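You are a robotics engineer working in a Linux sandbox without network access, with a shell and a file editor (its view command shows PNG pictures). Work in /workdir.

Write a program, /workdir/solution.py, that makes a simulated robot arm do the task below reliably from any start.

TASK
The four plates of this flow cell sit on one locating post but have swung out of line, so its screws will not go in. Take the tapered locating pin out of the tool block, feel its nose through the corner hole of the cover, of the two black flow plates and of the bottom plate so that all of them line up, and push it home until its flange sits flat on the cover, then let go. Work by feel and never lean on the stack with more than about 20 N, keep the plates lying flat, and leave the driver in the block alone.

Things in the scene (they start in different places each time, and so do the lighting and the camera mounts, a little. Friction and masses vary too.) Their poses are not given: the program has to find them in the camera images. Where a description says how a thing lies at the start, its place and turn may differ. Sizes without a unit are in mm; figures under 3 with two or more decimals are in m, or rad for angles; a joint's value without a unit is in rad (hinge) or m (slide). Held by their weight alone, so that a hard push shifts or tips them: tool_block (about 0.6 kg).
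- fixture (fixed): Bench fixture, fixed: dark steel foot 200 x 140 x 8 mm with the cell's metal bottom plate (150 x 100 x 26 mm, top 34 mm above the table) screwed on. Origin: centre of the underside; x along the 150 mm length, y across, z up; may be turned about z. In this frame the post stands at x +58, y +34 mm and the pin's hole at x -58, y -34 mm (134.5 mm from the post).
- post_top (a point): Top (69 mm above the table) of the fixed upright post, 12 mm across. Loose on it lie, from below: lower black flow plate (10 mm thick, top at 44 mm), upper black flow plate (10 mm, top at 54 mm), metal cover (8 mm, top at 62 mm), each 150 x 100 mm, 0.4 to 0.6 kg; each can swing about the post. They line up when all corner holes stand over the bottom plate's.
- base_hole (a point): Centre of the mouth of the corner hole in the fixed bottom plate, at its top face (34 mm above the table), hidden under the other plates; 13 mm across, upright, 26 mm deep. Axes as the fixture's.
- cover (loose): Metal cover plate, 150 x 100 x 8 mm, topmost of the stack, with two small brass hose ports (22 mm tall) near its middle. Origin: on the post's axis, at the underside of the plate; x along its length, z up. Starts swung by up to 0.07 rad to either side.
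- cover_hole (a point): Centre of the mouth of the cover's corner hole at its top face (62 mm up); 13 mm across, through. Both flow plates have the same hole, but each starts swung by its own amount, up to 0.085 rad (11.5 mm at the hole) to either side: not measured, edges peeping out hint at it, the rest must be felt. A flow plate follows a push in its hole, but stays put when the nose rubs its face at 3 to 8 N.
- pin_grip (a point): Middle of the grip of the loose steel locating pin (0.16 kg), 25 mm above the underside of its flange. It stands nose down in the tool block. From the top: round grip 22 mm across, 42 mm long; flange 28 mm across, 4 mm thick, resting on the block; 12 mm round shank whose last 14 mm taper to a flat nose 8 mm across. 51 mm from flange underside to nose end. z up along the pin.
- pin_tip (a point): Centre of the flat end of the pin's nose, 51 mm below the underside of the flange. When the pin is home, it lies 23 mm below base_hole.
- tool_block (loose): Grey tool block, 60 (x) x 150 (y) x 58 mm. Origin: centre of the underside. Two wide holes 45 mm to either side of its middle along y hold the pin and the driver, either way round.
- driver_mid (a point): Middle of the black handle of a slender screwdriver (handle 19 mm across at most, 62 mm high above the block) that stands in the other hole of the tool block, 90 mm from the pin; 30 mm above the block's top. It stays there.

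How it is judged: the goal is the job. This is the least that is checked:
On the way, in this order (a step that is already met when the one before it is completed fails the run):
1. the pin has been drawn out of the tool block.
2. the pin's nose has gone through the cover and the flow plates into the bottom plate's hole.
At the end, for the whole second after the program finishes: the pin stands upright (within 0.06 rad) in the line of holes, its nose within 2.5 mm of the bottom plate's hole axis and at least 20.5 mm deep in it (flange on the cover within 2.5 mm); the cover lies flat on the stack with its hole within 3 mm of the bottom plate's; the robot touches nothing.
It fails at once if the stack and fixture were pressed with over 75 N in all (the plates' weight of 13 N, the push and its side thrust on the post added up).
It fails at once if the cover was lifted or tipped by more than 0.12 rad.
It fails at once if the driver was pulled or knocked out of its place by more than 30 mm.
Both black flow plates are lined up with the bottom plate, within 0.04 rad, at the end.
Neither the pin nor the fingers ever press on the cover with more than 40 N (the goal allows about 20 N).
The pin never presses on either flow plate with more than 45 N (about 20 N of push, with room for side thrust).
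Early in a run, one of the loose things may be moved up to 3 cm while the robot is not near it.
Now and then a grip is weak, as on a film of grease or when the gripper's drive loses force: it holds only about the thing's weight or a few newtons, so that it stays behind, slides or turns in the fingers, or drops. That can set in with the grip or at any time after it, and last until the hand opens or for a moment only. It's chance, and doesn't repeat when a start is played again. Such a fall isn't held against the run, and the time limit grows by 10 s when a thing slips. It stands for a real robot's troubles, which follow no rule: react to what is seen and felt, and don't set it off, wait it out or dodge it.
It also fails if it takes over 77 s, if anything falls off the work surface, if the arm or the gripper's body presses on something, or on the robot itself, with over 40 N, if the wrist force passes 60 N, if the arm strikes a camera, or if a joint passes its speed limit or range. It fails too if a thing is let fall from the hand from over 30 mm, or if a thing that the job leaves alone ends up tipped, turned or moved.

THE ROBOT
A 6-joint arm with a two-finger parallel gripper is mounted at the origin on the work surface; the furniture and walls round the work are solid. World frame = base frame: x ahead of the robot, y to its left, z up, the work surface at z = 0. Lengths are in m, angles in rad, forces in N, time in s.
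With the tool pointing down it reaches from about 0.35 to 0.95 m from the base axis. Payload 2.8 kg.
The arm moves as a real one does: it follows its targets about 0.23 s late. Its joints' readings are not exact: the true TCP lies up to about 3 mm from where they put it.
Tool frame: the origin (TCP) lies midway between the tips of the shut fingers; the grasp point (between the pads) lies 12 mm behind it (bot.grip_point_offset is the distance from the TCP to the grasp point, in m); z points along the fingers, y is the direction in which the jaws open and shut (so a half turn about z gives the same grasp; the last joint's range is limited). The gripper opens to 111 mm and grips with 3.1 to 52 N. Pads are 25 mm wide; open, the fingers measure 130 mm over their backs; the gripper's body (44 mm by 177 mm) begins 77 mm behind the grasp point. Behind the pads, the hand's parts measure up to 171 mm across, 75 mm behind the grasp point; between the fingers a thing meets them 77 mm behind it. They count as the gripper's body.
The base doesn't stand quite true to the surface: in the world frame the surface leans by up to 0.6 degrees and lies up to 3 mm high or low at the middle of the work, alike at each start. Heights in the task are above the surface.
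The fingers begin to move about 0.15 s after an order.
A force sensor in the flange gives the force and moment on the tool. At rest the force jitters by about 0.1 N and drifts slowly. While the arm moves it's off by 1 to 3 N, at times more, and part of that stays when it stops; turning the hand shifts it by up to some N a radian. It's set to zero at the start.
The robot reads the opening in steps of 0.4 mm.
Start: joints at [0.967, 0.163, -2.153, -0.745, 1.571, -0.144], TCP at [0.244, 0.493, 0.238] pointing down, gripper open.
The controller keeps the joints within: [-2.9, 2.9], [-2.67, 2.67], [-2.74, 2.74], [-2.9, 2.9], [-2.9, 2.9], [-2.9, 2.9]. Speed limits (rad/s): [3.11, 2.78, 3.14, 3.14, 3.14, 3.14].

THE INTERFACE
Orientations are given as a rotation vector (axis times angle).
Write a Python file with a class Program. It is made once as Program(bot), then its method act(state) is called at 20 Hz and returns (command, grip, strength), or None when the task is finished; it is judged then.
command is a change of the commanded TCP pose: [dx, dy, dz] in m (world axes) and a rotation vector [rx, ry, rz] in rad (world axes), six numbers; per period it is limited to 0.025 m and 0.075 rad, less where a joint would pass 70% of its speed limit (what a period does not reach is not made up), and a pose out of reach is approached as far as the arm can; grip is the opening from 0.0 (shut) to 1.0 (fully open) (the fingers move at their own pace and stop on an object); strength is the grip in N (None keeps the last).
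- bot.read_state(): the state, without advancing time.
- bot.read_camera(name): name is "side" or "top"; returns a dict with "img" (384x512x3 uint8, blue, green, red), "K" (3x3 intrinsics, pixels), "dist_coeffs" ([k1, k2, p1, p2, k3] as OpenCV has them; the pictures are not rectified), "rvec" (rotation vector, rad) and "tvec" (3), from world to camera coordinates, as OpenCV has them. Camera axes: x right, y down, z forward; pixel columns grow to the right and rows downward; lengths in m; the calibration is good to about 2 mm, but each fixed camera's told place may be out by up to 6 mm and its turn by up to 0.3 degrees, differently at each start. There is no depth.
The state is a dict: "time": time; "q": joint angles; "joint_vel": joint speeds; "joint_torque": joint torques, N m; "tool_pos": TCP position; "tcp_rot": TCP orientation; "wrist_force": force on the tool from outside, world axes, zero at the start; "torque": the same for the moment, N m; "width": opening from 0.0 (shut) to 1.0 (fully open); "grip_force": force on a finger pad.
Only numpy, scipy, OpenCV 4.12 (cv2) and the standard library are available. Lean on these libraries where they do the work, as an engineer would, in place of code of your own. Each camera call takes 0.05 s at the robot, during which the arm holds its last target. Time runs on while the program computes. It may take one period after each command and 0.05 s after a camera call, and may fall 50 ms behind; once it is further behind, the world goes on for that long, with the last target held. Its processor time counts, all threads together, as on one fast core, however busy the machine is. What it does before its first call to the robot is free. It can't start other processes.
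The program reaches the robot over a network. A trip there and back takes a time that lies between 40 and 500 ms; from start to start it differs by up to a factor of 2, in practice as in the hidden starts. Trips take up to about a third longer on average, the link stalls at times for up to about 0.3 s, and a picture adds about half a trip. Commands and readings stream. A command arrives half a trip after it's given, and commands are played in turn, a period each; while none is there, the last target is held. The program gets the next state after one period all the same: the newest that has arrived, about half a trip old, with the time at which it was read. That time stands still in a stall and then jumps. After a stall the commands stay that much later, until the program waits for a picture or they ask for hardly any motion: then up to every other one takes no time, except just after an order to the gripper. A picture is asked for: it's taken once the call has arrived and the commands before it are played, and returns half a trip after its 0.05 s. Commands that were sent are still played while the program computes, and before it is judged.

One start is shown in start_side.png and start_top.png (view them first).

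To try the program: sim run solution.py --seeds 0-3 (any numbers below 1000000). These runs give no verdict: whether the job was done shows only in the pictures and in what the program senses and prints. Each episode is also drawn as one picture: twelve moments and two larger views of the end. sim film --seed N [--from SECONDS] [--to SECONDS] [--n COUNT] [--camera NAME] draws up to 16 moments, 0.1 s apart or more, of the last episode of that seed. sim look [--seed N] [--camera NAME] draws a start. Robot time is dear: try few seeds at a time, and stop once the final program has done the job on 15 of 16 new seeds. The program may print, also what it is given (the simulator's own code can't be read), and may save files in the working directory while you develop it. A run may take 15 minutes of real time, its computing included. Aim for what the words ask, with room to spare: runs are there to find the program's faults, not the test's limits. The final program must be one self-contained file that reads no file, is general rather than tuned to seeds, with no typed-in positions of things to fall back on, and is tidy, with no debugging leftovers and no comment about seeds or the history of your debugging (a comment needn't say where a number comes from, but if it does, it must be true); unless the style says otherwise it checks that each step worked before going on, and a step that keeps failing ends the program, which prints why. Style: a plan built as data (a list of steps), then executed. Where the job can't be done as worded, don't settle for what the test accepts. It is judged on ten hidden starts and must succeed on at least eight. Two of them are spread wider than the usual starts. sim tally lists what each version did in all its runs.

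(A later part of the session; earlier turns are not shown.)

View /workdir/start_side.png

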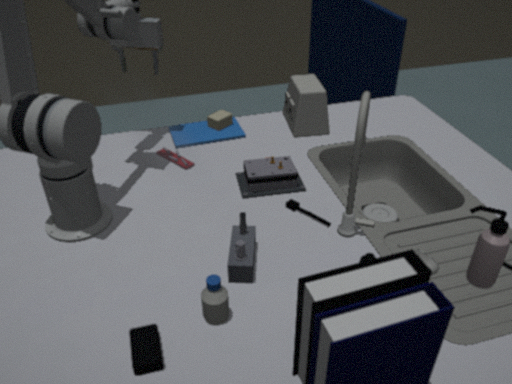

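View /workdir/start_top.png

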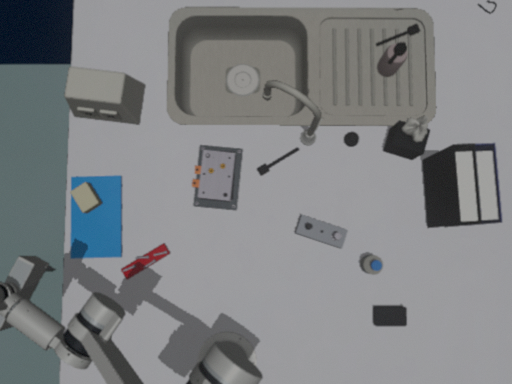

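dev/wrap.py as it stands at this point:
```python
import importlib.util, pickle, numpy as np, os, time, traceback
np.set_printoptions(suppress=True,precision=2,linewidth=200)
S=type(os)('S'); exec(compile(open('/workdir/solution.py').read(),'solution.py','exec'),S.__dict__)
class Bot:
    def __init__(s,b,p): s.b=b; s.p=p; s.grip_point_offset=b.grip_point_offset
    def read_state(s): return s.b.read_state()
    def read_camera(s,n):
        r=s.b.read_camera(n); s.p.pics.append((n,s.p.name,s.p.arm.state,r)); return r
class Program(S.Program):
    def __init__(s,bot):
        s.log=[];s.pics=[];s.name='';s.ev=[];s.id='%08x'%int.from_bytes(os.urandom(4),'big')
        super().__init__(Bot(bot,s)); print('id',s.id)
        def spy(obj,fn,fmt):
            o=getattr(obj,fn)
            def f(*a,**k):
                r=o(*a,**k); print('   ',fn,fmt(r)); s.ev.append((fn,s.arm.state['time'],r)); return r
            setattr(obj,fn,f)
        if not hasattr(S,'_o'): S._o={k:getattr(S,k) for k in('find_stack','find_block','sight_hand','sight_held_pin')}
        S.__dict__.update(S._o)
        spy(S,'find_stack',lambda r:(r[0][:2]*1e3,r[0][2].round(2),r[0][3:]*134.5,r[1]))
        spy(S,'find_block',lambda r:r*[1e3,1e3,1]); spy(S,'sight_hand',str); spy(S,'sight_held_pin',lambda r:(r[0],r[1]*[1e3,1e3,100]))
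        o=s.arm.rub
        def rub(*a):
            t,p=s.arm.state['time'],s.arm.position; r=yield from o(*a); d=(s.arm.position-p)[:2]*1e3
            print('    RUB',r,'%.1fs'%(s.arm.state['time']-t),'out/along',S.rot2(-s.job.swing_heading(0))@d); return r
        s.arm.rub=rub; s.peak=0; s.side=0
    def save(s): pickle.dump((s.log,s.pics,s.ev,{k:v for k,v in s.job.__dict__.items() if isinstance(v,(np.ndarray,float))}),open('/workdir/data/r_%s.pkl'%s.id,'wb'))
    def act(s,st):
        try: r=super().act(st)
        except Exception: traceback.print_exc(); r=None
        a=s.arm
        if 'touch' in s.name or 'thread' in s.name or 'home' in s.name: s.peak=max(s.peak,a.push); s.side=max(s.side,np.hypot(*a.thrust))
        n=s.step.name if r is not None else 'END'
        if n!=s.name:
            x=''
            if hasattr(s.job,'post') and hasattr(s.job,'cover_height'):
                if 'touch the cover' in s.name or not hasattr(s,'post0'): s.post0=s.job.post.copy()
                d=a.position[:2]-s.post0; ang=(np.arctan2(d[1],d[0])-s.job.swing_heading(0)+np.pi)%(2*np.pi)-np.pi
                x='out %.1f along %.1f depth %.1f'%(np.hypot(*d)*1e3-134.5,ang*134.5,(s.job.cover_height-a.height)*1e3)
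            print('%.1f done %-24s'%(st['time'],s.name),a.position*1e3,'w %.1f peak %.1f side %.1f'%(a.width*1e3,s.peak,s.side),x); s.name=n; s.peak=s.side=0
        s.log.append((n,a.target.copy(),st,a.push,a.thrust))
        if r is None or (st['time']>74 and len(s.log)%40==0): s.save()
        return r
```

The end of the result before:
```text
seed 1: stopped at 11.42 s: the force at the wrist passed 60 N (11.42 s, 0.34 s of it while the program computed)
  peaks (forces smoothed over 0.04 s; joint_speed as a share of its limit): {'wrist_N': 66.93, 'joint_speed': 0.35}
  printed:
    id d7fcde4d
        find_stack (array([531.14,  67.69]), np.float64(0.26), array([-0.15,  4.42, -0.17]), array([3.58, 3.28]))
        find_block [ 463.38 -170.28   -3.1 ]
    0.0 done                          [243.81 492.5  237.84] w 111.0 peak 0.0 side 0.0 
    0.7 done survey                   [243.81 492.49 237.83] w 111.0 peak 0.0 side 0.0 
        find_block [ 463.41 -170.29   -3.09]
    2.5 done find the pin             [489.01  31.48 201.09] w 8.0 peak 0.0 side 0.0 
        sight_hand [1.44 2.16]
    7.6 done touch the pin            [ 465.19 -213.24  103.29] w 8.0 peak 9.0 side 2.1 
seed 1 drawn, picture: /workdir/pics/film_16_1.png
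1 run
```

```bash
cd /workdir; sim film --seed 1 --from 7 --to 11.4 --n 12 --camera side
```

View /workdir/pics/film_16_1.png

```text
picture: /workdir/pics/part_0_1.png
```

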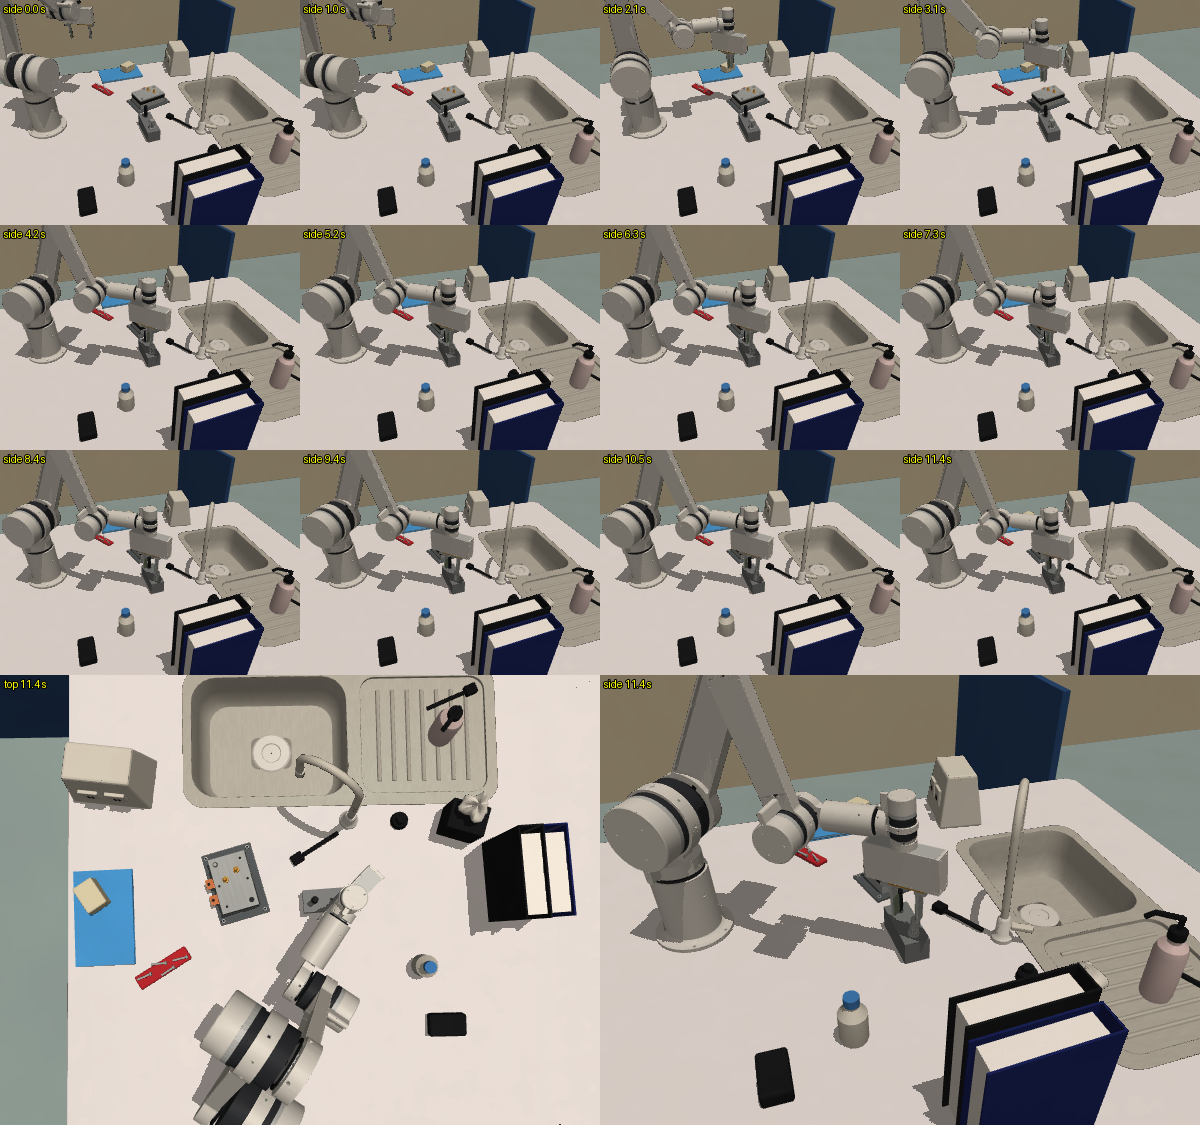

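```bash
cd /workdir; python3 - <<'E'
s=open('dev/wrap.py').read()
s=s.replace("        if r is None or (","""        if np.linalg.norm(st['wrist_force'])>24 and not hasattr(s,'boom'):
            s.boom=1; s.save(); print('BOOM')
        if r is None or (""")
s=s.replace("        s.log.append(","        if os.path.exists('/workdir/dev/verbose') and 'grip' in n: print('%.2f'%st['time'],a.target*1e3,a.position*1e3,st['wrist_force'],'%.1f'%(a.width*1e3),s.job.pin*1e3)\n        s.log.append(")
open('dev/wrap.py','w').write(s)
E
touch dev/verbose; sim run dev/wrap.py --seeds 1; rm dev/verbose
```

View /workdir/pics/part_0_1.png

```text
seed 1: stopped at 11.17 s: the force at the wrist passed 60 N (11.17 s, 0.21 s of it while the program computed)
  peaks (forces smoothed over 0.04 s; joint_speed as a share of its limit): {'wrist_N': 60.16, 'joint_speed': 0.35}
  printed:
    id 301cd591
        find_stack (array([531.14,  67.69]), np.float64(0.26), array([-0.15,  4.42, -0.17]), array([3.58, 3.28]))
        find_block [ 463.38 -170.28   -3.1 ]
    0.0 done                          [243.81 492.5  237.84] w 111.0 peak 0.0 side 0.0 
    0.6 done survey                   [243.81 492.5  237.84] w 111.0 peak 0.0 side 0.0 
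        find_block [ 463.35 -170.24   -3.1 ]
    2.4 done find the pin             [487.17  33.52 200.93] w 8.0 peak 0.0 side 0.0 
        sight_hand [1.42 2.19]
    7.5 done touch the pin            [ 465.08 -213.18  103.29] w 8.0 peak 9.7 side 2.1 
    7.45 [ 466.06 -216.24  104.13] [ 465.08 -213.18  103.29] [-3.61  0.98  8.72] 8.0 [ 471.8  -225.29  103.45]
    7.72 [ 467.65 -218.75  105.05] [ 465.08 -213.18  103.29] [-3.64  1.02  8.65] 8.0 [ 471.8  -225.29  103.45]
    7.78 [ 469.54 -221.73  106.15] [ 465.08 -213.19  103.29] [-3.68  1.11  8.79] 8.0 [ 471.8  -225.29  103.45]
    7.83 [ 471.13 -224.24  107.06] [ 465.08 -213.19  103.3 ] [-3.64  1.22  8.93] 8.0 [ 471.8  -225.29  103.45]
    7.88 [ 471.8  -225.29  107.45] [ 465.08 -213.18  103.29] [-3.41  1.23  8.66] 8.0 [ 471.8  -225.29  103.45]
    7.92 [ 471.8  -225.29  107.45] [ 464.92 -213.45  103.26] [-3.18  1.67 11.59] 11.2 [ 471.8  -225.29  103.45]
    7.97 [ 471.8  -225.29  107.45] [ 465.47 -214.45  103.82] [-9.68  9.89 40.52] 16.4 [ 471.8  -225.29  103.45]
    BOOM
    8.03 [ 471.8  -225.29  107.45] [ 467.   -216.3   104.76] [-8.62 10.13 30.9 ] 22.4 [ 471.8  -225.29  103.45]
    8.07 [ 471.8  -225.29  107.45] [ 467.62 -217.62  104.78] [-7.71  9.4  27.78] 28.3 [ 471.8  -225.29  103.45]
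    8.12 [ 471.8  -225.29  107.45] [ 468.12 -218.74  104.88] [-5.01  6.9  22.05] 34.3 [ 471.8  -225.29  103.45]
    8.18 [ 471.8  -225.29  107.45] [ 468.43 -219.54  104.95] [-4.93  6.78 20.43] 40.3 [ 471.8  -225.29  103.45]
    8.22 [ 471.8  -225.29  107.45] [ 468.63 -220.1   105.  ] [-4.81  5.66 17.94] 46.3 [ 471.8  -225.29  103.45]
    8.28 [ 471.8  -225.29  107.45] [ 468.77 -220.47  105.04] [-5.7   5.92 17.7 ] 48.7 [ 471.8  -225.29  103.45]
    8.32 [ 471.8  -225.29  107.45] [ 468.87 -220.69  105.06] [-5.2   5.96 17.64] 49.5 [ 471.8  -225.29  103.45]
    8.38 [ 471.8  -225.29  107.45] [ 468.93 -220.83  105.07] [-5.47  5.78 17.82] 49.9 [ 471.8  -225.29  103.45]
    8.42 [ 472.53 -226.42  107.45] [ 468.96 -220.9   105.06] [-5.22  5.84 17.53] 49.9 [ 471.8  -225.29  103.45]
    8.47 [ 473.9  -228.54  107.45] [ 469.   -220.96  105.07] [-5.15  5.78 16.97] 49.9 [ 471.8  -225.29  103.45]
    8.53 [ 474.64 -229.67  107.45] [ 469.02 -221.01  105.08] [-5.33  5.92 16.97] 49.9 [ 471.8  -225.29  103.45]
    8.57 [ 474.64 -229.67  107.45] [ 469.06 -221.07  105.09] [-5.29  5.67 16.44] 49.9 [ 471.8  -225.29  103.45]
    8.62 [ 474.64 -229.67  107.45] [ 469.22 -221.36  105.14] [-4.8   5.74 14.45] 49.9 [ 471.8  -225.29  103.45]
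    8.68 [ 474.64 -229.67  107.45] [ 469.53 -221.97  105.26] [-4.49  4.    9.73] 49.9 [ 471.8  -225.29  103.45]
    8.72 [ 474.64 -229.67  107.45] [ 469.87 -222.76  105.4 ] [-3.38  3.16  5.4 ] 49.9 [ 471.8  -225.29  103.45]
    8.78 [ 474.64 -229.67  107.45] [ 470.13 -223.5   105.55] [-2.47  1.89  1.93] 49.9 [ 471.8  -225.29  103.45]
    8.82 [ 474.64 -229.67  107.45] [ 470.38 -224.17  105.66] [-2.02 -0.69  0.1 ] 49.9 [ 471.8  -225.29  103.45]
    8.88 [ 474.64 -229.67  107.45] [ 470.88 -224.87  105.88] [-2.12 -0.5   0.37] 49.9 [ 471.8  -225.29  103.45]
    8.93 [ 474.64 -229.67  107.45] [ 471.56 -225.57  106.26] [-2.43 -0.31 -0.25] 49.9 [ 471.8  -225.29  103.45]
    8.97 [ 474.64 -229.67  107.45] [ 472.11 -226.08  106.57] [-2.37 -0.27 -0.61] 49.9 [ 471.8  -225.29  103.45]
    9.03 [ 474.64 -229.67  107.45] [ 472.52 -226.42  106.78] [-1.69 -0.81 -0.72] 49.9 [ 471.8  -225.29  103.45]
    9.07 [ 474.64 -229.67  107.45] [ 472.8  -226.63  106.91] [-1.7  -0.74 -0.46] 49.9 [ 471.8  -225.29  103.45]
    9.12 [ 474.64 -229.67  107.45] [ 472.97 -226.76  106.98] [-1.66 -0.87 -0.14] 49.9 [ 471.8  -225.29  103.45]
    9.18 [ 474.64 -229.67  107.45] [ 473.16 -226.88  107.07] [-1.33 -0.91 -0.03] 49.9 [ 471.8  -225.29  103.45]
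    9.22 [ 473.9  -228.84  107.45] [ 473.28 -226.96  107.11] [-1.26 -0.57  0.12] 49.9 [ 471.8  -225.29  103.45]
    9.28 [ 473.16 -228.01  107.45] [ 473.36 -227.03  107.15] [-1.71 -0.42 -0.21] 49.9 [ 471.8  -225.29  103.45]
    9.32 [ 473.16 -228.01  107.45] [ 473.42 -227.06  107.17] [-1.83 -0.33  0.09] 49.9 [ 471.8  -225.29  103.45]
    9.38 [ 473.16 -228.01  107.45] [ 473.43 -227.07  107.17] [-1.86 -0.83  0.05] 49.9 [ 471.8  -225.29  103.45]
    9.43 [ 473.16 -228.01  107.45] [ 473.42 -227.06  107.16] [-1.89 -0.23 -0.14] 49.9 [ 471.8  -225.29  103.45]
    9.47 [ 473.16 -228.01  107.45] [ 473.43 -227.07  107.18] [-1.66 -0.45  0.19] 49.9 [ 471.8  -225.29  103.45]
    9.53 [ 473.16 -228.01  107.45] [ 473.43 -227.07  107.17] [-1.77 -0.56 -0.13] 49.9 [ 471.8  -225.29  103.45]
    9.57 [ 473.16 -228.01  107.45] [ 473.49 -227.12  107.39] [-1.55 -0.01  0.4 ] 49.9 [ 471.8  -225.29  103.45]
    9.62 [ 473.16 -228.01  107.45] [ 473.62 -227.2   107.82] [-1.65 -0.56  0.59] 49.9 [ 471.8  -225.29  103.45]
    9.68 [ 473.16 -228.01  107.45] [ 473.78 -227.31  108.32] [-1.08 -0.23 -0.06] 49.9 [ 471.8  -225.29  103.45]
    9.72 [ 473.16 -228.01  107.45] [ 473.91 -227.39  108.74] [-1.26 -0.48  0.24] 49.9 [ 471.8  -225.29  103.45]
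    9.78 [ 473.16 -228.01  107.45] [ 473.99 -227.46  109.02] [-2.24 -0.3   0.67] 49.9 [ 471.8  -225.29  103.45]
    9.82 [ 473.16 -228.01  107.45] [ 473.86 -227.37  109.06] [-1.75 -0.36  0.5 ] 49.9 [ 471.8  -225.29  103.45]
    9.88 [ 473.16 -228.01  107.45] [ 473.33 -227.    108.73] [-2.11 -0.5   0.03] 49.9 [ 471.8  -225.29  103.45]
    9.93 [ 473.16 -228.01  107.45] [ 472.83 -226.65  108.39] [-2.37 -0.44 -0.28] 49.9 [ 471.8  -225.29  103.45]
    9.97 [ 473.16 -228.01  107.45] [ 472.49 -226.42  108.14] [-2.11 -0.69 -0.76] 49.9 [ 471.8  -225.29  103.45]
    10.03 [ 473.16 -228.01  107.45] [ 472.29 -226.29  108.  ] [-1.86 -0.85 -0.46] 49.9 [ 471.8  -225.29  103.45]
    10.07 [ 473.16 -228.01  107.45] [ 472.14 -226.18  107.89] [-1.4  -0.95 -0.14] 49.9 [ 471.8  -225.29  103.45]
    10.12 [ 473.04 -227.58  107.45] [ 472.04 -226.13  107.83] [-1.58 -0.96 -0.23] 49.9 [ 471.8  -225.29  103.45]
    10.18 [ 472.92 -227.16  107.45] [ 471.93 -226.04  107.74] [-1.32 -0.8   0.2 ] 49.9 [ 471.8  -225.29  103.45]
    10.22 [ 472.92 -227.16  107.45] [ 471.86 -226.    107.7 ] [-1.21 -1.03 -0.15] 49.9 [ 471.8  -225.29  103.45]
    10.28 [ 472.92 -227.16  107.45] [ 471.79 -225.95  107.64] [-1.19 -1.3  -0.24] 49.9 [ 471.8  -225.29  103.45]
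    10.32 [ 472.92 -227.16  107.45] [ 471.68 -225.87  107.56] [-1.33 -0.96 -0.12] 49.9 [ 471.8  -225.29  103.45]
    10.38 [ 472.92 -227.16  107.45] [ 471.76 -225.91  107.75] [-1.06 -0.88  0.08] 49.9 [ 471.8  -225.29  103.45]
    10.43 [ 472.92 -227.16  107.45] [ 471.74 -225.9   107.8 ] [-1.22 -0.77  0.35] 49.9 [ 471.8  -225.29  103.45]
    10.47 [ 472.92 -227.16  107.45] [ 471.64 -225.85  107.75] [-1.03 -0.68  0.09] 49.9 [ 471.8  -225.29  103.45]
    10.53 [ 472.92 -227.16  107.45] [ 471.58 -225.82  107.73] [-1.35 -0.6   0.11] 49.9 [ 471.8  -225.29  103.45]
    10.57 [ 472.92 -227.16  107.45] [ 471.62 -225.83  107.93] [-1.19 -0.59 -0.13] 49.9 [ 471.8  -225.29  103.45]
    10.62 [ 472.92 -227.16  107.45] [ 471.7  -225.89  108.21] [-0.54 -0.88 -0.56] 49.9 [ 471.8  -225.29  103.45]
    10.68 [ 472.92 -227.16  107.45] [ 471.78 -225.94  108.44] [-1.27 -0.82 -0.11] 49.9 [ 471.8  -225.29  103.45]
    10.72 [ 472.92 -227.16  105.87] [ 471.81 -225.97  108.54] [-1.11 -0.89 -0.38] 49.9 [ 471.8  -225.29  103.45]
    10.78 [ 472.92 -227.16  101.62] [ 471.8  -225.95  108.53] [-1.16 -0.74 -0.2 ] 49.9 [ 471.8  -225.29  103.45]
    10.82 [ 472.92 -227.16   95.47] [ 471.79 -225.96  108.54] [-1.17 -0.69 -0.15] 49.9 [ 471.8  -225.29  103.45]
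    10.88 [ 472.92 -227.16   88.18] [ 471.85 -225.99  108.6 ] [-0.99 -0.63 -0.12] 49.9 [ 471.8  -225.29  103.45]
    10.93 [ 472.92 -227.16   80.52] [ 472.17 -226.21  109.02] [-1.14 -0.81 -0.67] 49.9 [ 471.8  -225.29  103.45]
    10.97 [ 472.92 -227.16   73.23] [ 472.98 -226.76  109.78] [-1.14 -0.41  1.17] 49.9 [ 471.8  -225.29  103.45]
    11.03 [ 472.92 -227.16   67.08] [ 473.91 -227.27  109.16] [-1.85 -0.49  1.01] 49.9 [ 471.8  -225.29  103.45]
    11.07 [ 472.92 -227.16   62.83] [ 474.51 -227.28  105.93] [-2.56 -0.28  2.45] 49.9 [ 471.8  -225.29  103.45]
    11.12 [ 472.92 -227.16   61.25] [ 476.02 -228.26  102.14] [-2.27 -1.26 54.53] 49.9 [ 471.8  -225.29  103.45]
seed 1 drawn, picture: /workdir/pics/film_17_1.png
1 run
```

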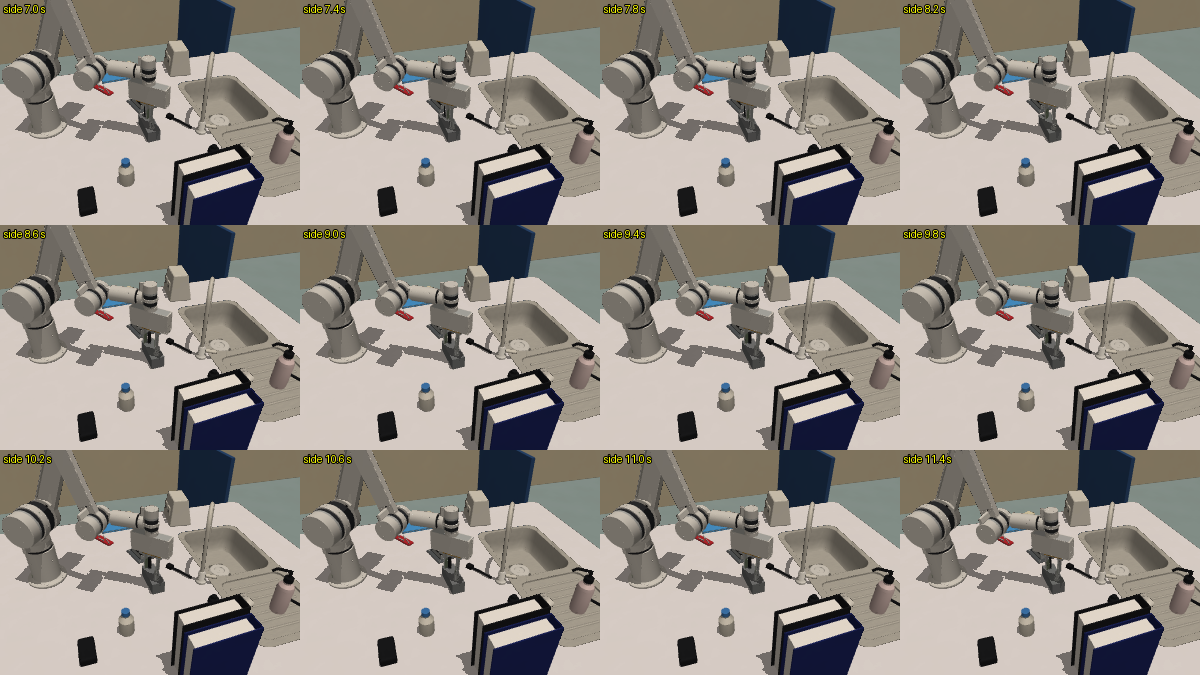

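```bash
cd /workdir; cat > dev/e2.py <<'E'
exec(open('/workdir/dev/e1.py').read().replace('e1.pkl','e2.pkl'))
def run(s):
    s.g=0; s.tag='go'; R=down(-1.0)
    yield from s.move([.475,.1,.1],R,2.5,15)
    yield from s.move([.485,.08,.07],R,.6,20)
    for n,d in [('z+2',[0,0,2]),('z-2',[0,0,-2]),('t+',[2.5,-4.3,0]),('t-',[-2.5,4.3,0])]:
        s.tag=n; yield from s.move(s.p+np.array(d)*1e-3,R,.2,26)
    s.tag='touch'; f0=s.st['wrist_force'][2]
    while s.st['wrist_force'][2]-f0<3 and s.p[2]>.05: yield s.p-[0,0,.0002],s.R
    s.tag='hold'; yield from s.move(s.p,R,.05,12)
    s.tag='slowup'
    for i in range(60): yield s.p+[0,0,.00006],s.R
    s.tag='slowdn'
    while s.st['wrist_force'][2]-f0<6 and s.p[2]>.05: yield s.p-[0,0,.00006],s.R
    s.tag='up'; yield from s.move(s.p+[0,0,.004],R,.05,20)
Program.run=run
E
sim run dev/e2.py --seeds 1; python3 - <<'E'
import pickle,numpy as np
np.set_printoptions(suppress=True,linewidth=200)
log,_=pickle.load(open('data/e2.pkl','rb'))
q0=log[95][2]['q'];p0=log[95][2]['tool_pos']
for i,(tag,p,st) in enumerate(log):
    if i>85 and i%2==0 and not(tag=='touch' and st['tool_pos'][2]>.063): print('%-6s %.2f'%(tag,st['time']),((p-p0)*1e3).round(1),((st['tool_pos']-p0)*1e3).round(1),((st['q']-q0)*1e3).round(1),st['joint_torque'][:4].round(1),st['wrist_force'].round(0))
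E
```

```text
seed 1: ran (22.32 s)
  peaks (forces smoothed over 0.04 s; joint_speed as a share of its limit): {'wrist_N': 17.19, 'joint_speed': 0.19}
seed 1 drawn, picture: /workdir/pics/film_18_1.png
1 run
go     4.28 [-0.2 -0.4 -0.6] [0.2 0.2 0.9] [ 0.5 -2.4 -0.1  1.1 -0.   0.5] [-14.7  -1.5  17.   -8.5] [-3. -0. -0.]
go     4.38 [-0.2 -0.4 -0.6] [0.4 0.1 1.1] [ 0.3 -2.4 -0.   0.4 -0.   0.2] [-14.8   1.8  17.   -8.5] [-3. -0. -0.]
go     4.48 [-0.2 -0.4 -0.6] [0.2 0.1 0.6] [ 0.2 -1.3 -0.   0.2 -0.   0. ] [-14.8  -3.8  17.   -8.5] [-4. -1. -0.]
go     4.58 [-0.2 -0.4 -0.6] [0.  0.  0.1] [ 0.1 -0.3  0.   0.1  0.   0. ] [-14.8  -5.1  17.   -8.5] [-3. -1. -0.]
go     4.68 [-0.2 -0.4 -0.6] [-0.  0. -0.] [ 0.  0. -0.  0. -0. -0.] [-14.8  -4.2  17.   -8.5] [-3. -1. -0.]
go     4.78 [-0.2 -0.4 -0.6] [ 0. -0.  0.] [ 0. -0.  0. -0. -0. -0.] [-14.8  -4.1  17.   -8.5] [-3. -1. -0.]
z+2    4.88 [-0.2 -0.4  0.4] [ 0. -0.  0.] [-0. -0.  0.  0. -0. -0.] [-14.8  -4.1  17.   -8.5] [-3. -1. -0.]
z+2    4.98 [-0.2 -0.4  1.4] [ 0. -0.  0.] [-0.1 -0.   0.   0.   0.  -0. ] [-14.8  -6.4  17.   -8.3] [-4. -1. -0.]
z+2    5.08 [-0.2 -0.4  1.4] [ 0. -0. -0.] [-0.  0.  0.  0. -0. -0.] [-14.8 -21.1  17.1  -6.5] [-3. -1. -0.]
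z+2    5.18 [-0.2 -0.4  1.4] [ 0. -0.  0.] [-0.1 -0.  -0.   0.  -0.  -0. ] [-14.8 -38.9  17.3  -3.6] [-3. -1.  0.]
z+2    5.28 [-0.2 -0.4  1.4] [-0. -0. -0.] [-0.1  0.  -0.   0.  -0.  -0. ] [-14.8 -54.1  17.4  -0.8] [-3. -1. -0.]
z+2    5.38 [-0.2 -0.4  1.4] [-0.  -0.   0.3] [-0.1 -1.3 -0.   1.4 -0.  -0. ] [-14.8 -53.2  17.6  -0.2] [-4. -1. -0.]
z+2    5.48 [-0.2 -0.4  1.4] [-0.  -0.   1.1] [-0.1 -4.1 -0.   4.2 -0.  -0. ] [-14.8 -48.4  17.7  -0.2] [-3. -1.  0.]
z+2    5.58 [-0.2 -0.4  1.4] [ 0.1 -0.   1.8] [-0.1 -6.1 -0.   5.5 -0.  -0. ] [-14.8 -47.2  17.9  -0.2] [-3. -1.  0.]
z+2    5.68 [-0.2 -0.4  1.4] [ 0.1 -0.   2. ] [-0.1 -7.   0.   6.3 -0.  -0. ] [-14.8 -48.3  18.   -0.2] [-3. -1. -0.]
z+2    5.78 [-0.2 -0.4  1.4] [ 0. -0.  2.] [-0.1 -7.2 -0.   6.8 -0.  -0. ] [-14.8 -49.3  18.2  -0.2] [-3. -1. -0.]
z+2    5.88 [-0.2 -0.4  1.4] [-0. -0.  2.] [-0.1 -7.2  0.   7.1 -0.  -0. ] [-14.8 -49.6  18.3  -0.2] [-4. -1.  0.]
z+2    5.98 [-0.2 -0.4  1.4] [-0. -0.  2.] [-0.1 -7.3 -0.   7.3 -0.  -0. ] [-14.8 -49.4  18.4  -0.2] [-4. -1.  0.]
z+2    6.08 [-0.2 -0.4  1.4] [-0. -0.  2.] [-0.1 -7.5 -0.   7.4 -0.  -0. ] [-14.8 -49.4  18.6  -0.2] [-3. -1.  0.]
z+2    6.18 [-0.2 -0.4  1.4] [-0. -0.  2.] [-0.1 -7.5 -0.   7.5 -0.  -0. ] [-14.7 -49.4  18.7  -0.2] [-4. -1.  0.]
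z+2    6.28 [-0.2 -0.4  1.4] [-0. -0.  2.] [-0.1 -7.5 -0.   7.6 -0.  -0. ] [-14.7 -49.4  18.8  -0.2] [-4. -1. -0.]
z-2    6.38 [-0.2 -0.4  0.4] [-0. -0.  2.] [-0.1 -7.5  0.   7.6 -0.  -0. ] [-14.7 -49.5  18.9  -0.2] [-4. -1. -0.]
z-2    6.48 [-0.2 -0.4 -0.6] [-0.1 -0.   2. ] [-0.1 -7.5 -0.   7.6 -0.  -0. ] [-14.7 -47.2  19.1  -0.4] [-4. -1.  0.]
z-2    6.58 [-0.2 -0.4 -0.6] [-0.1 -0.   2. ] [-0.1 -7.5  0.   7.6 -0.  -0. ] [-14.7 -32.6  19.1  -2.2] [-4. -1.  0.]
z-2    6.68 [-0.2 -0.4 -0.6] [-0.1 -0.   2. ] [-0.1 -7.5 -0.   7.6  0.  -0. ] [-14.7 -14.9  19.1  -5.1] [-4. -1. -0.]
z-2    6.78 [-0.2 -0.4 -0.6] [-0.1 -0.   2. ] [-0.1 -7.5 -0.   7.6 -0.  -0. ] [-14.7   0.2  19.1  -7.9] [-4. -1.  0.]
z-2    6.88 [-0.2 -0.4 -0.6] [-0.  -0.   1.7] [-0.1 -6.4  0.   6.4 -0.  -0. ] [-14.7   0.4  19.1  -8.6] [-3. -0. -0.]
z-2    6.97 [-0.2 -0.4 -0.6] [ 0.  -0.   1.1] [-0.  -3.9 -0.   3.7 -0.  -0. ] [-14.7  -4.3  19.   -8.5] [-3. -0.  0.]
z-2    7.08 [-0.2 -0.4 -0.6] [-0.2 -0.   0.2] [-0.1 -1.5 -0.   2.2 -0.  -0. ] [-14.7  -5.9  19.   -8.5] [-3. -1.  0.]
z-2    7.18 [-0.2 -0.4 -0.6] [-0.2 -0.   0. ] [-0.1 -0.7  0.   1.4 -0.  -0. ] [-14.7  -4.8  19.   -8.5] [-3. -1. -0.]
z-2    7.28 [-0.2 -0.4 -0.6] [-0.1 -0.   0. ] [-0.1 -0.4 -0.   0.9 -0.  -0. ] [-14.7  -3.8  19.   -8.5] [-3. -1.  0.]
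z-2    7.38 [-0.2 -0.4 -0.6] [-0.  -0.   0.1] [-0.1 -0.4 -0.   0.5 -0.  -0. ] [-14.7  -3.5  19.   -8.5] [-3. -1.  0.]
z-2    7.48 [-0.2 -0.4 -0.6] [-0. -0.  0.] [-0.1 -0.2 -0.   0.3 -0.  -0. ] [-14.6  -3.6  19.   -8.5] [-3. -1.  0.]
z-2    7.58 [-0.2 -0.4 -0.6] [-0. -0.  0.] [-0.  -0.2 -0.   0.2 -0.  -0. ] [-14.6  -3.7  19.   -8.5] [-3. -1.  0.]
z-2    7.68 [-0.2 -0.4 -0.6] [-0. -0.  0.] [-0.1 -0.1  0.   0.2 -0.  -0. ] [-14.6  -3.7  19.1  -8.5] [-3. -1.  0.]
z-2    7.78 [-0.2 -0.4 -0.6] [ 0. -0.  0.] [-0.1 -0.1  0.   0.1 -0.  -0. ] [-14.6  -3.6  19.1  -8.5] [-3. -1.  0.]
t+     7.88 [ 1.  -2.6 -0.6] [-0. -0.  0.] [-0.1 -0.1 -0.   0.1 -0.  -0. ] [-14.6  -3.6  19.1  -8.5] [-3. -1.  0.]
t+     7.98 [ 2.3 -4.7 -0.6] [ 0. -0.  0.] [-0.1 -0.1 -0.   0.1 -0.  -0. ] [-16.6  -3.5  19.7  -8.4] [-3. -1.  0.]
t+     8.08 [ 2.3 -4.7 -0.6] [ 1.1 -0.6  0.4] [-1.2  0.   1.7  0.1 -0.  -1.9] [-17.2  -3.1  17.1  -7.4] [-3. -1.  1.]
t+     8.18 [ 2.3 -4.7 -0.6] [ 2.3 -2.3  0.7] [-4.8  0.4  3.6  0.1 -0.  -4.9] [-14.4  -3.6  16.9  -5.8] [-3. -1.  0.]
t+     8.28 [ 2.3 -4.7 -0.6] [ 3.1 -3.6  0.9] [-7.4  0.7  4.6  0.1 -0.  -7. ] [-13.9  -4.1  16.9  -4.2] [-4. -1.  0.]
t+     8.38 [ 2.3 -4.7 -0.6] [ 3.3 -4.1  0.9] [-8.4  0.8  5.   0.1 -0.  -8. ] [-14.4  -4.   17.   -2.7] [-3. -1.  0.]
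t+     8.48 [ 2.3 -4.7 -0.6] [ 3.5 -4.3  0.9] [-8.7  0.8  5.1  0.1 -0.  -8.5] [-14.7  -3.9  17.1  -1.3] [-3. -1. -0.]
t+     8.58 [ 2.3 -4.7 -0.6] [ 3.5 -4.3  1. ] [-8.8  0.8  5.2  0.1 -0.  -8.7] [-14.8  -3.9  17.1   0.1] [-4. -1.  0.]
t+     8.68 [ 2.3 -4.7 -0.6] [ 3.2 -4.3  0.7] [-8.8  0.8  5.2  1.3 -0.  -8.8] [-14.8  -3.9  17.   -0.3] [-3. -1. -0.]
t+     8.78 [ 2.3 -4.7 -0.6] [ 2.9 -4.3  0.4] [-8.8  0.8  5.2  2.8 -0.  -8.8] [-14.8  -3.9  17.   -0.2] [-3. -0. -0.]
t+     8.88 [ 2.3 -4.7 -0.6] [ 2.8 -4.3  0.2] [-8.9  0.8  5.2  3.3 -0.  -8.8] [-14.8  -3.9  17.   -0.2] [-3. -1.  0.]
t+     8.97 [ 2.3 -4.7 -0.6] [ 2.7 -4.3  0.2] [-8.9  0.8  5.2  3.7 -0.  -8.8] [-14.8  -3.8  16.9  -0.2] [-4. -1.  0.]
t+     9.08 [ 2.3 -4.7 -0.6] [ 2.6 -4.3  0.1] [-8.9  0.8  5.2  3.9 -0.  -8.8] [-14.8  -3.9  16.9  -0.2] [-3. -1.  0.]
t+     9.18 [ 2.3 -4.7 -0.6] [ 2.6 -4.3  0.1] [-8.9  0.8  5.2  4.1 -0.  -8.9] [-14.8  -3.9  16.9  -0.2] [-3. -1.  0.]
t+     9.28 [ 2.3 -4.7 -0.6] [ 2.6 -4.3  0.1] [-8.9  0.8  5.2  4.2 -0.  -8.8] [-14.8  -3.9  16.9  -0.2] [-3. -1.  0.]
t-     9.38 [ 1.  -2.6 -0.6] [ 2.5 -4.3  0. ] [-8.9  0.8  5.2  4.3 -0.  -8.9] [-14.8  -3.8  16.8  -0.2] [-4. -1.  0.]
t-     9.48 [-0.2 -0.4 -0.6] [ 2.5 -4.3  0. ] [-8.9  0.8  5.2  4.3 -0.  -8.9] [-12.9  -4.1  16.2  -0.3] [-3. -1.  0.]
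t-     9.58 [-0.2 -0.4 -0.6] [ 2.5 -4.3  0. ] [-8.9  0.8  5.2  4.3 -0.  -8.9] [-1.2 -5.9 12.1 -1.3] [-3. -1.  0.]
t-     9.68 [-0.2 -0.4 -0.6] [ 2.6 -4.3  0.1] [-8.9  0.8  5.2  4.3 -0.  -6.1] [12.2 -7.9  6.3 -2.9] [-3. -1.  0.]
t-     9.78 [-0.2 -0.4 -0.6] [ 2.5 -4.1  0.1] [-8.5  0.8  5.2  4.3 -0.  -3.4] [17.6 -9.7  1.1 -4.5] [-3. -1.  1.]
t-     9.88 [-0.2 -0.4 -0.6] [ 2.3 -2.9  0. ] [-5.9  0.8  5.2  4.3 -0.  -1.8] [ 15.1 -11.4  -3.9  -6. ] [-3. -1. -0.]
t-     9.98 [-0.2 -0.4 -0.6] [ 1.7 -1.6 -0.1] [-3.3  0.8  4.6  4.3 -0.  -1. ] [ 14.5 -13.1  -4.5  -7.4] [-3. -1. -1.]
t-     10.08 [-0.2 -0.4 -0.6] [ 0.3 -0.8 -0.7] [-1.6  0.8  2.3  4.3 -0.  -0.6] [ 14.5 -14.8  -3.5  -8.7] [-2. -1.  0.]
t-     10.18 [-0.2 -0.4 -0.6] [-0.1 -0.4 -0.8] [-0.8  0.8  1.3  3.2 -0.  -0.4] [ 14.7 -16.5  -3.7  -8.5] [-2. -1.  1.]
t-     10.28 [-0.2 -0.4 -0.6] [-0.1 -0.2 -0.5] [-0.4  0.8  0.8  1.6 -0.  -0.2] [ 14.8 -18.2  -3.9  -8.5] [-2. -1. -0.]
t-     10.38 [-0.2 -0.4 -0.6] [-0.1 -0.1 -0.5] [-0.2  0.8  0.5  1.1 -0.  -0.1] [ 14.9 -19.9  -3.9  -8.5] [-2. -1.  0.]
t-     10.48 [-0.2 -0.4 -0.6] [-0.2 -0.1 -0.5] [-0.1  0.8  0.3  0.7 -0.  -0.1] [ 14.9 -21.6  -3.9  -8.5] [-2. -1.  0.]
t-     10.58 [-0.2 -0.4 -0.6] [-0.2 -0.  -0.5] [-0.1  0.8  0.2  0.4 -0.  -0.1] [ 14.9 -23.3  -3.9  -8.5] [-2. -1.  0.]
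t-     10.68 [-0.2 -0.4 -0.6] [-0.2 -0.  -0.4] [-0.1  0.8  0.1  0.3 -0.  -0. ] [ 14.9 -25.   -3.9  -8.5] [-2. -1.  0.]
t-     10.78 [-0.2 -0.4 -0.6] [-0.2 -0.  -0.4] [-0.1  0.8  0.1  0.2 -0.  -0. ] [ 14.9 -26.7  -3.9  -8.5] [-2. -1. -0.]
touch  13.08 [-0.2 -0.4 -9.8] [ 0.  -0.2 -7.9] [ -0.1  29.9  -0.  -30.   -0.7   0. ] [14.9 -3.7 -5.5 -8.5] [-3. -1.  1.]
touch  13.18 [ -0.2  -0.4 -10.2] [ 0.  -0.2 -8.3] [ -0.1  31.4  -0.  -31.5  -0.7  -0. ] [15.  -3.7 -5.5 -8.5] [-3. -1.  1.]
touch  13.28 [ -0.2  -0.4 -10.6] [ 0.  -0.2 -8.7] [ -0.1  32.9  -0.  -33.   -0.7  -0. ] [15.  -3.8 -5.5 -8.5] [-3. -0.  1.]
touch  13.38 [ -0.2  -0.4 -11. ] [ 0.  -0.2 -9.1] [ -0.1  34.4  -0.  -34.4  -0.7  -0. ] [15.  -3.8 -5.5 -8.5] [-3. -1.  1.]
touch  13.48 [ -0.2  -0.4 -11.4] [-0.  -0.2 -9.6] [ -0.1  35.9  -0.  -35.9  -0.7  -0. ] [15.  -3.8 -5.5 -8.5] [-3. -1.  1.]
touch  13.58 [ -0.2  -0.4 -11.8] [ -0.   -0.2 -10. ] [ -0.1  37.4  -0.  -37.4  -0.7  -0. ] [15.  -3.8 -5.4 -8.5] [-3. -1.  1.]
hold   13.68 [ -0.2  -0.4 -12. ] [  0.   -0.2 -10.3] [ -0.1  38.9  -0.  -39.1  -0.7  -0. ] [15.  -3.4 -5.4 -8.2] [-5. -1.  6.]
hold   13.78 [ -0.2  -0.4 -12. ] [  0.3  -0.2 -10.3] [ -0.   40.    0.  -41.4  -0.7  -0. ] [14.9 -1.1 -5.3 -7.4] [-6. -0.  8.]
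hold   13.88 [ -0.2  -0.4 -12. ] [  0.6  -0.2 -10.3] [ -0.   41.    0.  -43.6  -0.7   0. ] [15.  -0.5 -5.3 -6.8] [-7. -0. 12.]
hold   13.98 [ -0.2  -0.4 -12. ] [  0.7  -0.2 -10.3] [ -0.   41.5  -0.  -44.7  -0.7  -0. ] [14.9  0.4 -5.3 -6.6] [-9.  0. 14.]
hold   14.08 [ -0.2  -0.4 -12. ] [  0.7  -0.2 -10.3] [ -0.   41.6  -0.  -45.   -0.7  -0. ] [14.9  1.1 -5.3 -6.7] [-9.  0. 15.]
hold   14.18 [ -0.2  -0.4 -12. ] [  0.8  -0.2 -10.3] [ -0.   41.7  -0.  -45.1  -0.7   0. ] [14.9  1.2 -5.3 -6.7] [-9. -0. 15.]
hold   14.28 [ -0.2  -0.4 -12. ] [  0.8  -0.2 -10.3] [ -0.   41.7  -0.  -45.2  -0.7  -0. ] [14.9  1.2 -5.3 -6.7] [-10.  -0.  15.]
slowup 14.38 [ -0.2  -0.4 -11.9] [  0.8  -0.2 -10.3] [ -0.   41.7  -0.  -45.2  -0.7  -0. ] [14.9  1.3 -5.3 -6.7] [-10.  -0.  15.]
slowup 14.48 [ -0.2  -0.4 -11.8] [  0.8  -0.2 -10.3] [ -0.   41.7  -0.  -45.2  -0.7  -0. ] [15.   0.9 -5.3 -6.6] [-10.  -0.  15.]
slowup 14.58 [ -0.2  -0.4 -11.6] [  0.8  -0.2 -10.3] [ -0.   41.7  -0.  -45.2  -0.7   0. ] [14.9 -0.5 -5.3 -6.5] [-10.  -0.  15.]
slowup 14.68 [ -0.2  -0.4 -11.5] [  0.8  -0.2 -10.3] [ -0.   41.7  -0.  -45.2  -0.7  -0. ] [14.9 -2.4 -5.3 -6.2] [-10.  -0.  16.]
slowup 14.78 [ -0.2  -0.4 -11.4] [  0.8  -0.2 -10.3] [ -0.   41.7  -0.  -45.2  -0.7  -0. ] [14.9 -4.5 -5.3 -5.9] [-10.  -0.  16.]
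slowup 14.88 [ -0.2  -0.4 -11.3] [  0.8  -0.2 -10.3] [ -0.   41.7  -0.  -45.2  -0.7  -0. ] [14.9 -6.6 -5.3 -5.6] [-10.  -0.  15.]
slowup 14.98 [ -0.2  -0.4 -11.2] [  0.8  -0.2 -10.3] [ -0.1  41.7  -0.  -45.2  -0.7   0. ] [14.9 -8.8 -5.3 -5.2] [-10.   0.  16.]
slowup 15.08 [ -0.2  -0.4 -11. ] [  0.8  -0.2 -10.3] [ -0.   41.7  -0.  -45.2  -0.7  -0. ] [ 14.9 -11.   -5.4  -4.9] [-10.  -0.  16.]
slowup 15.18 [ -0.2  -0.4 -10.9] [  0.8  -0.2 -10.3] [ -0.   41.7  -0.  -45.2  -0.7  -0. ] [ 14.9 -13.2  -5.4  -4.5] [-10.  -0.  15.]
slowup 15.28 [ -0.2  -0.4 -10.8] [  0.8  -0.2 -10.3] [ -0.   41.7  -0.  -45.2  -0.7  -0. ] [ 14.9 -15.4  -5.4  -4.2] [-10.  -0.  15.]
slowup 15.38 [ -0.2  -0.4 -10.7] [  0.8  -0.2 -10.3] [ -0.   41.7  -0.  -45.2  -0.7  -0. ] [ 14.9 -17.6  -5.4  -3.8] [-10.  -0.  16.]
slowup 15.47 [ -0.2  -0.4 -10.6] [  0.8  -0.2 -10.3] [ -0.   41.7  -0.  -45.2  -0.7   0. ] [ 14.9 -19.6  -5.4  -3.5] [-10.  -0.  15.]
slowup 15.58 [ -0.2  -0.4 -10.4] [  0.8  -0.2 -10.3] [ -0.   41.7  -0.  -45.2  -0.7   0. ] [ 15.  -22.   -5.4  -3.1] [-10.  -1.  16.]
slowup 15.68 [ -0.2  -0.4 -10.3] [  0.8  -0.2 -10.3] [ -0.   41.7  -0.  -45.2  -0.7  -0. ] [ 14.9 -24.3  -5.5  -2.8] [-10.  -0.  15.]
slowup 15.78 [ -0.2  -0.4 -10.2] [  0.8  -0.2 -10.3] [ -0.1  41.7  -0.  -45.2  -0.7  -0. ] [ 14.9 -26.5  -5.5  -2.4] [-10.  -0.  15.]
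slowup 15.88 [ -0.2  -0.4 -10.1] [  0.8  -0.2 -10.3] [ -0.   41.7  -0.  -45.2  -0.7  -0. ] [ 14.9 -28.7  -5.5  -2.1] [-10.  -0.  16.]
slowup 15.98 [ -0.2  -0.4 -10. ] [  0.8  -0.2 -10.3] [ -0.   41.7  -0.  -45.2  -0.7  -0. ] [ 15.  -30.9  -5.5  -1.7] [-10.  -0.  16.]
slowup 16.08 [-0.2 -0.4 -9.8] [  0.8  -0.2 -10.3] [ -0.   41.7  -0.  -45.2  -0.7  -0. ] [ 14.9 -33.1  -5.5  -1.4] [-10.  -0.  15.]
slowup 16.18 [-0.2 -0.4 -9.7] [  0.8  -0.2 -10.3] [ -0.   41.7  -0.  -45.2  -0.7  -0. ] [ 14.9 -35.1  -5.5  -1.1] [-10.  -0.  15.]
slowup 16.28 [-0.2 -0.4 -9.6] [  0.8  -0.2 -10.3] [ -0.   41.7  -0.  -45.2  -0.7  -0. ] [ 15.  -37.5  -5.5  -0.7] [-10.  -0.  15.]
slowup 16.38 [-0.2 -0.4 -9.5] [  0.8  -0.2 -10.3] [ -0.   41.7  -0.  -45.2  -0.7   0. ] [ 14.9 -39.7  -5.6  -0.3] [-10.  -0.  15.]
slowup 16.48 [-0.2 -0.4 -9.4] [  0.8  -0.2 -10.3] [ -0.   41.7  -0.  -45.2  -0.7  -0. ] [ 15.  -41.9  -5.6   0. ] [-10.  -0.  16.]
slowup 16.58 [-0.2 -0.4 -9.2] [  0.8  -0.2 -10.3] [ -0.   41.7  -0.  -45.2  -0.7  -0. ] [ 14.9 -44.1  -5.6   0.4] [-10.  -0.  15.]
slowup 16.68 [-0.2 -0.4 -9.1] [  0.8  -0.2 -10.3] [ -0.   41.7  -0.  -45.2  -0.7   0. ] [ 14.9 -46.3  -5.6   0.7] [-10.  -0.  15.]
slowup 16.78 [-0.2 -0.4 -9. ] [  0.8  -0.2 -10.3] [ -0.   41.7  -0.  -45.2  -0.7   0. ] [ 14.9 -48.5  -5.6   1.1] [-10.  -0.  15.]
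slowup 16.88 [-0.2 -0.4 -8.9] [  0.7  -0.2 -10.3] [ -0.   41.5  -0.1 -45.   -0.7  -0. ] [ 14.9 -47.3  -5.6   1.3] [-8. -0.  8.]
slowup 16.98 [-0.2 -0.4 -8.8] [  0.7  -0.2 -10.3] [ -0.1  41.    0.  -43.8  -0.7  -0. ] [ 14.9 -47.7  -5.6   0.6] [-2. -1.  3.]
slowup 17.08 [-0.2 -0.4 -8.6] [  0.3  -0.2 -10.3] [ -0.1  39.7   0.1 -40.8  -0.8  -0. ] [ 15.  -52.9  -5.7   1.1] [-1. -1.  3.]
slowup 17.18 [-0.2 -0.4 -8.5] [ -0.3  -0.1 -10. ] [ -0.   36.5  -0.  -35.2  -0.3  -0. ] [ 15.  -50.5  -5.8  -0.5] [-3.  0. -0.]
slowup 17.28 [-0.2 -0.4 -8.4] [-0.  -0.  -8.9] [ -0.1  33.5  -0.  -33.3   0.   -0. ] [ 15.  -48.5  -5.8  -0.2] [-3. -1.  0.]
slowdn 17.38 [-0.2 -0.4 -8.5] [ 0.1 -0.  -8.3] [ -0.1  31.5  -0.  -31.9   0.1  -0. ] [ 15.  -48.6  -5.8  -0.2] [-3. -1. -1.]
slowdn 17.48 [-0.2 -0.4 -8.6] [ 0.1 -0.  -8. ] [ -0.   30.4  -0.  -30.9   0.1  -0. ] [ 15.  -49.   -5.8  -0.2] [-3. -1. -0.]
slowdn 17.58 [-0.2 -0.4 -8.8] [ 0.1 -0.  -7.9] [ -0.1  30.   -0.  -30.4   0.   -0. ] [ 15.  -49.1  -5.8  -0.2] [-2. -1. -0.]
slowdn 17.68 [-0.2 -0.4 -8.9] [ 0.1 -0.  -7.9] [ -0.1  30.   -0.  -30.4   0.   -0. ] [ 15.  -48.3  -5.9  -0.3] [-3. -1. -0.]
slowdn 17.78 [-0.2 -0.4 -9. ] [ 0.1 -0.  -7.9] [ -0.   30.   -0.  -30.4   0.   -0. ] [ 15.  -46.3  -5.9  -0.5] [-3. -1. -0.]
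slowdn 17.88 [-0.2 -0.4 -9.1] [ 0.1 -0.  -7.9] [ -0.1  30.   -0.  -30.4   0.1  -0. ] [ 15.  -43.4  -6.   -0.8] [-3. -1. -0.]
slowdn 17.98 [-0.2 -0.4 -9.2] [ 0.1 -0.  -7.9] [ -0.   30.   -0.  -30.4   0.1  -0. ] [ 15.  -39.6  -6.   -1.4] [-3. -1. -0.]
slowdn 18.08 [-0.2 -0.4 -9.4] [ 0.1 -0.  -7.9] [ -0.1  30.   -0.  -30.4   0.   -0. ] [ 15.  -34.9  -6.   -2. ] [-3. -1. -0.]
slowdn 18.18 [-0.2 -0.4 -9.5] [ 0.1 -0.  -7.9] [ -0.1  30.   -0.  -30.4   0.1  -0. ] [ 15.  -29.3  -6.   -2.8] [-3. -1. -0.]
slowdn 18.28 [-0.2 -0.4 -9.6] [ 0.1 -0.  -7.9] [ -0.   30.   -0.  -30.4   0.1  -0. ] [ 15.  -22.8  -6.1  -3.8] [-3. -1.  0.]
slowdn 18.38 [-0.2 -0.4 -9.7] [ 0.1 -0.  -7.9] [ -0.   30.   -0.  -30.4   0.1  -0. ] [ 15.  -15.5  -6.1  -4.8] [-3. -0. -0.]
slowdn 18.48 [-0.2 -0.4 -9.8] [ 0.1 -0.  -7.9] [ -0.1  30.   -0.  -30.4   0.   -0. ] [15.  -7.3 -6.1 -6.1] [-3. -1. -0.]
slowdn 18.58 [ -0.2  -0.4 -10. ] [ 0.1 -0.  -7.9] [ -0.1  30.   -0.  -30.4   0.   -0. ] [15.   1.6 -6.1 -7.4] [-3. -1. -0.]
slowdn 18.68 [ -0.2  -0.4 -10.1] [-0.2 -0.  -8.5] [ -0.1  31.2  -0.  -30.4   0.1  -0. ] [15.  -2.1 -6.1 -8.9] [-2. -1.  0.]
slowdn 18.78 [ -0.2  -0.4 -10.2] [-0.2 -0.  -9.1] [ -0.1  33.3  -0.  -32.2   0.1  -0. ] [15.  -5.3 -6.1 -8.4] [-3. -1. -0.]
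slowdn 18.88 [ -0.2  -0.4 -10.3] [-0.2 -0.  -9.5] [ -0.   34.7  -0.  -33.7   0.1  -0. ] [15.  -5.3 -6.1 -8.5] [-3. -1. -0.]
slowdn 18.98 [ -0.2  -0.4 -10.4] [-0.2 -0.  -9.6] [ -0.1  35.4  -0.  -34.7   0.1  -0. ] [15.  -4.4 -6.1 -8.5] [-3. -2. -0.]
slowdn 19.08 [ -0.2  -0.4 -10.6] [-0.1 -0.  -9.6] [ -0.1  35.8  -0.  -35.5   0.   -0. ] [15.  -4.  -6.1 -8.5] [-3. -2.  0.]
slowdn 19.18 [ -0.2  -0.4 -10.7] [-0.1 -0.  -9.7] [ -0.1  36.3  -0.  -36.1   0.   -0. ] [15.  -4.  -6.1 -8.5] [-3. -2.  0.]
slowdn 19.28 [ -0.2  -0.4 -10.8] [-0.  -0.  -9.8] [ -0.1  36.8  -0.  -36.7   0.   -0. ] [15.  -4.1 -6.1 -8.5] [-3. -2. -0.]
slowdn 19.38 [ -0.2  -0.4 -10.9] [-0.  -0.  -9.9] [ -0.1  37.3  -0.  -37.2   0.   -0. ] [15.  -4.1 -6.  -8.5] [-2. -2. -0.]
slowdn 19.48 [ -0.2  -0.4 -11. ] [ -0.   -0.  -10.1] [ -0.   37.8  -0.  -37.7   0.1  -0. ] [15.  -4.1 -6.  -8.5] [-2. -2. -0.]
slowdn 19.58 [ -0.2  -0.4 -11.2] [ -0.   -0.  -10.2] [ -0.1  38.3  -0.  -38.2   0.1  -0. ] [15.  -4.1 -5.9 -8.5] [-2. -2. -0.]
slowdn 19.68 [ -0.2  -0.4 -11.3] [ -0.   -0.  -10.3] [ -0.1  38.7  -0.  -38.8   0.   -0. ] [15.  -3.7 -5.9 -8.4] [-5. -2.  3.]
slowdn 19.78 [ -0.2  -0.4 -11.4] [  0.1  -0.  -10.3] [ -0.   39.   -0.  -39.5   0.1  -0. ] [15.  -2.8 -5.8 -8.1] [-5. -2.  4.]
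slowdn 19.88 [ -0.2  -0.4 -11.5] [  0.2  -0.  -10.3] [ -0.1  39.4  -0.  -40.2   0.1  -0. ] [15.  -2.  -5.7 -7.8] [-5. -2.  6.]
up     19.98 [-0.2 -0.4 -7.5] [  0.3  -0.  -10.3] [ -0.   39.7  -0.  -40.9   0.1  -0. ] [15.  -1.6 -5.7 -7.6] [-6. -1.  7.]
up     20.08 [-0.2 -0.4 -7.5] [  0.3  -0.  -10.3] [ -0.   39.9  -0.  -41.3   0.1  -0. ] [ 15.  -23.6  -5.8  -5.6] [-6. -2.  8.]
up     20.18 [-0.2 -0.4 -7.5] [  0.3  -0.  -10.3] [ -0.   39.9  -0.  -41.3   0.1  -0. ] [ 15.  -50.3  -6.   -1.6] [-6. -1.  8.]
up     20.28 [-0.2 -0.4 -7.5] [  0.1  -0.  -10.1] [ -0.1  38.7  -0.  -39.4   0.1  -0. ] [ 15.  -57.2  -6.1   0.1] [-3. -2. -0.]
up     20.38 [-0.2 -0.4 -7.5] [-0.3 -0.  -9.5] [ -0.1  34.7  -0.  -33.4   0.1  -0. ] [ 15.  -52.   -6.1  -0.3] [-2. -1. -0.]
up     20.48 [-0.2 -0.4 -7.5] [ 0.1 -0.  -8. ] [ -0.   30.4  -0.  -30.5   0.1  -0. ] [ 15.  -46.9  -6.1  -0.2] [-3. -1. -1.]
up     20.58 [-0.2 -0.4 -7.5] [ 0.2 -0.  -7.2] [ -0.   27.8  -0.  -28.8   0.   -0. ] [ 15.  -47.   -6.1  -0.2] [-3. -2.  0.]
up     20.68 [-0.2 -0.4 -7.5] [ 0.2 -0.  -7. ] [ -0.1  26.9  -0.  -27.7   0.   -0. ] [ 14.9 -48.9  -6.2  -0.2] [-3. -2.  0.]
up     20.78 [-0.2 -0.4 -7.5] [ 0.1 -0.  -7. ] [ -0.1  26.6  -0.  -27.1   0.   -0. ] [ 15.  -50.   -6.2  -0.2] [-3. -2.  0.]
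up     20.88 [-0.2 -0.4 -7.5] [ 0.1 -0.  -7. ] [ -0.1  26.4  -0.  -26.7   0.1  -0. ] [ 15.  -50.1  -6.3  -0.2] [-3. -2.  0.]
```

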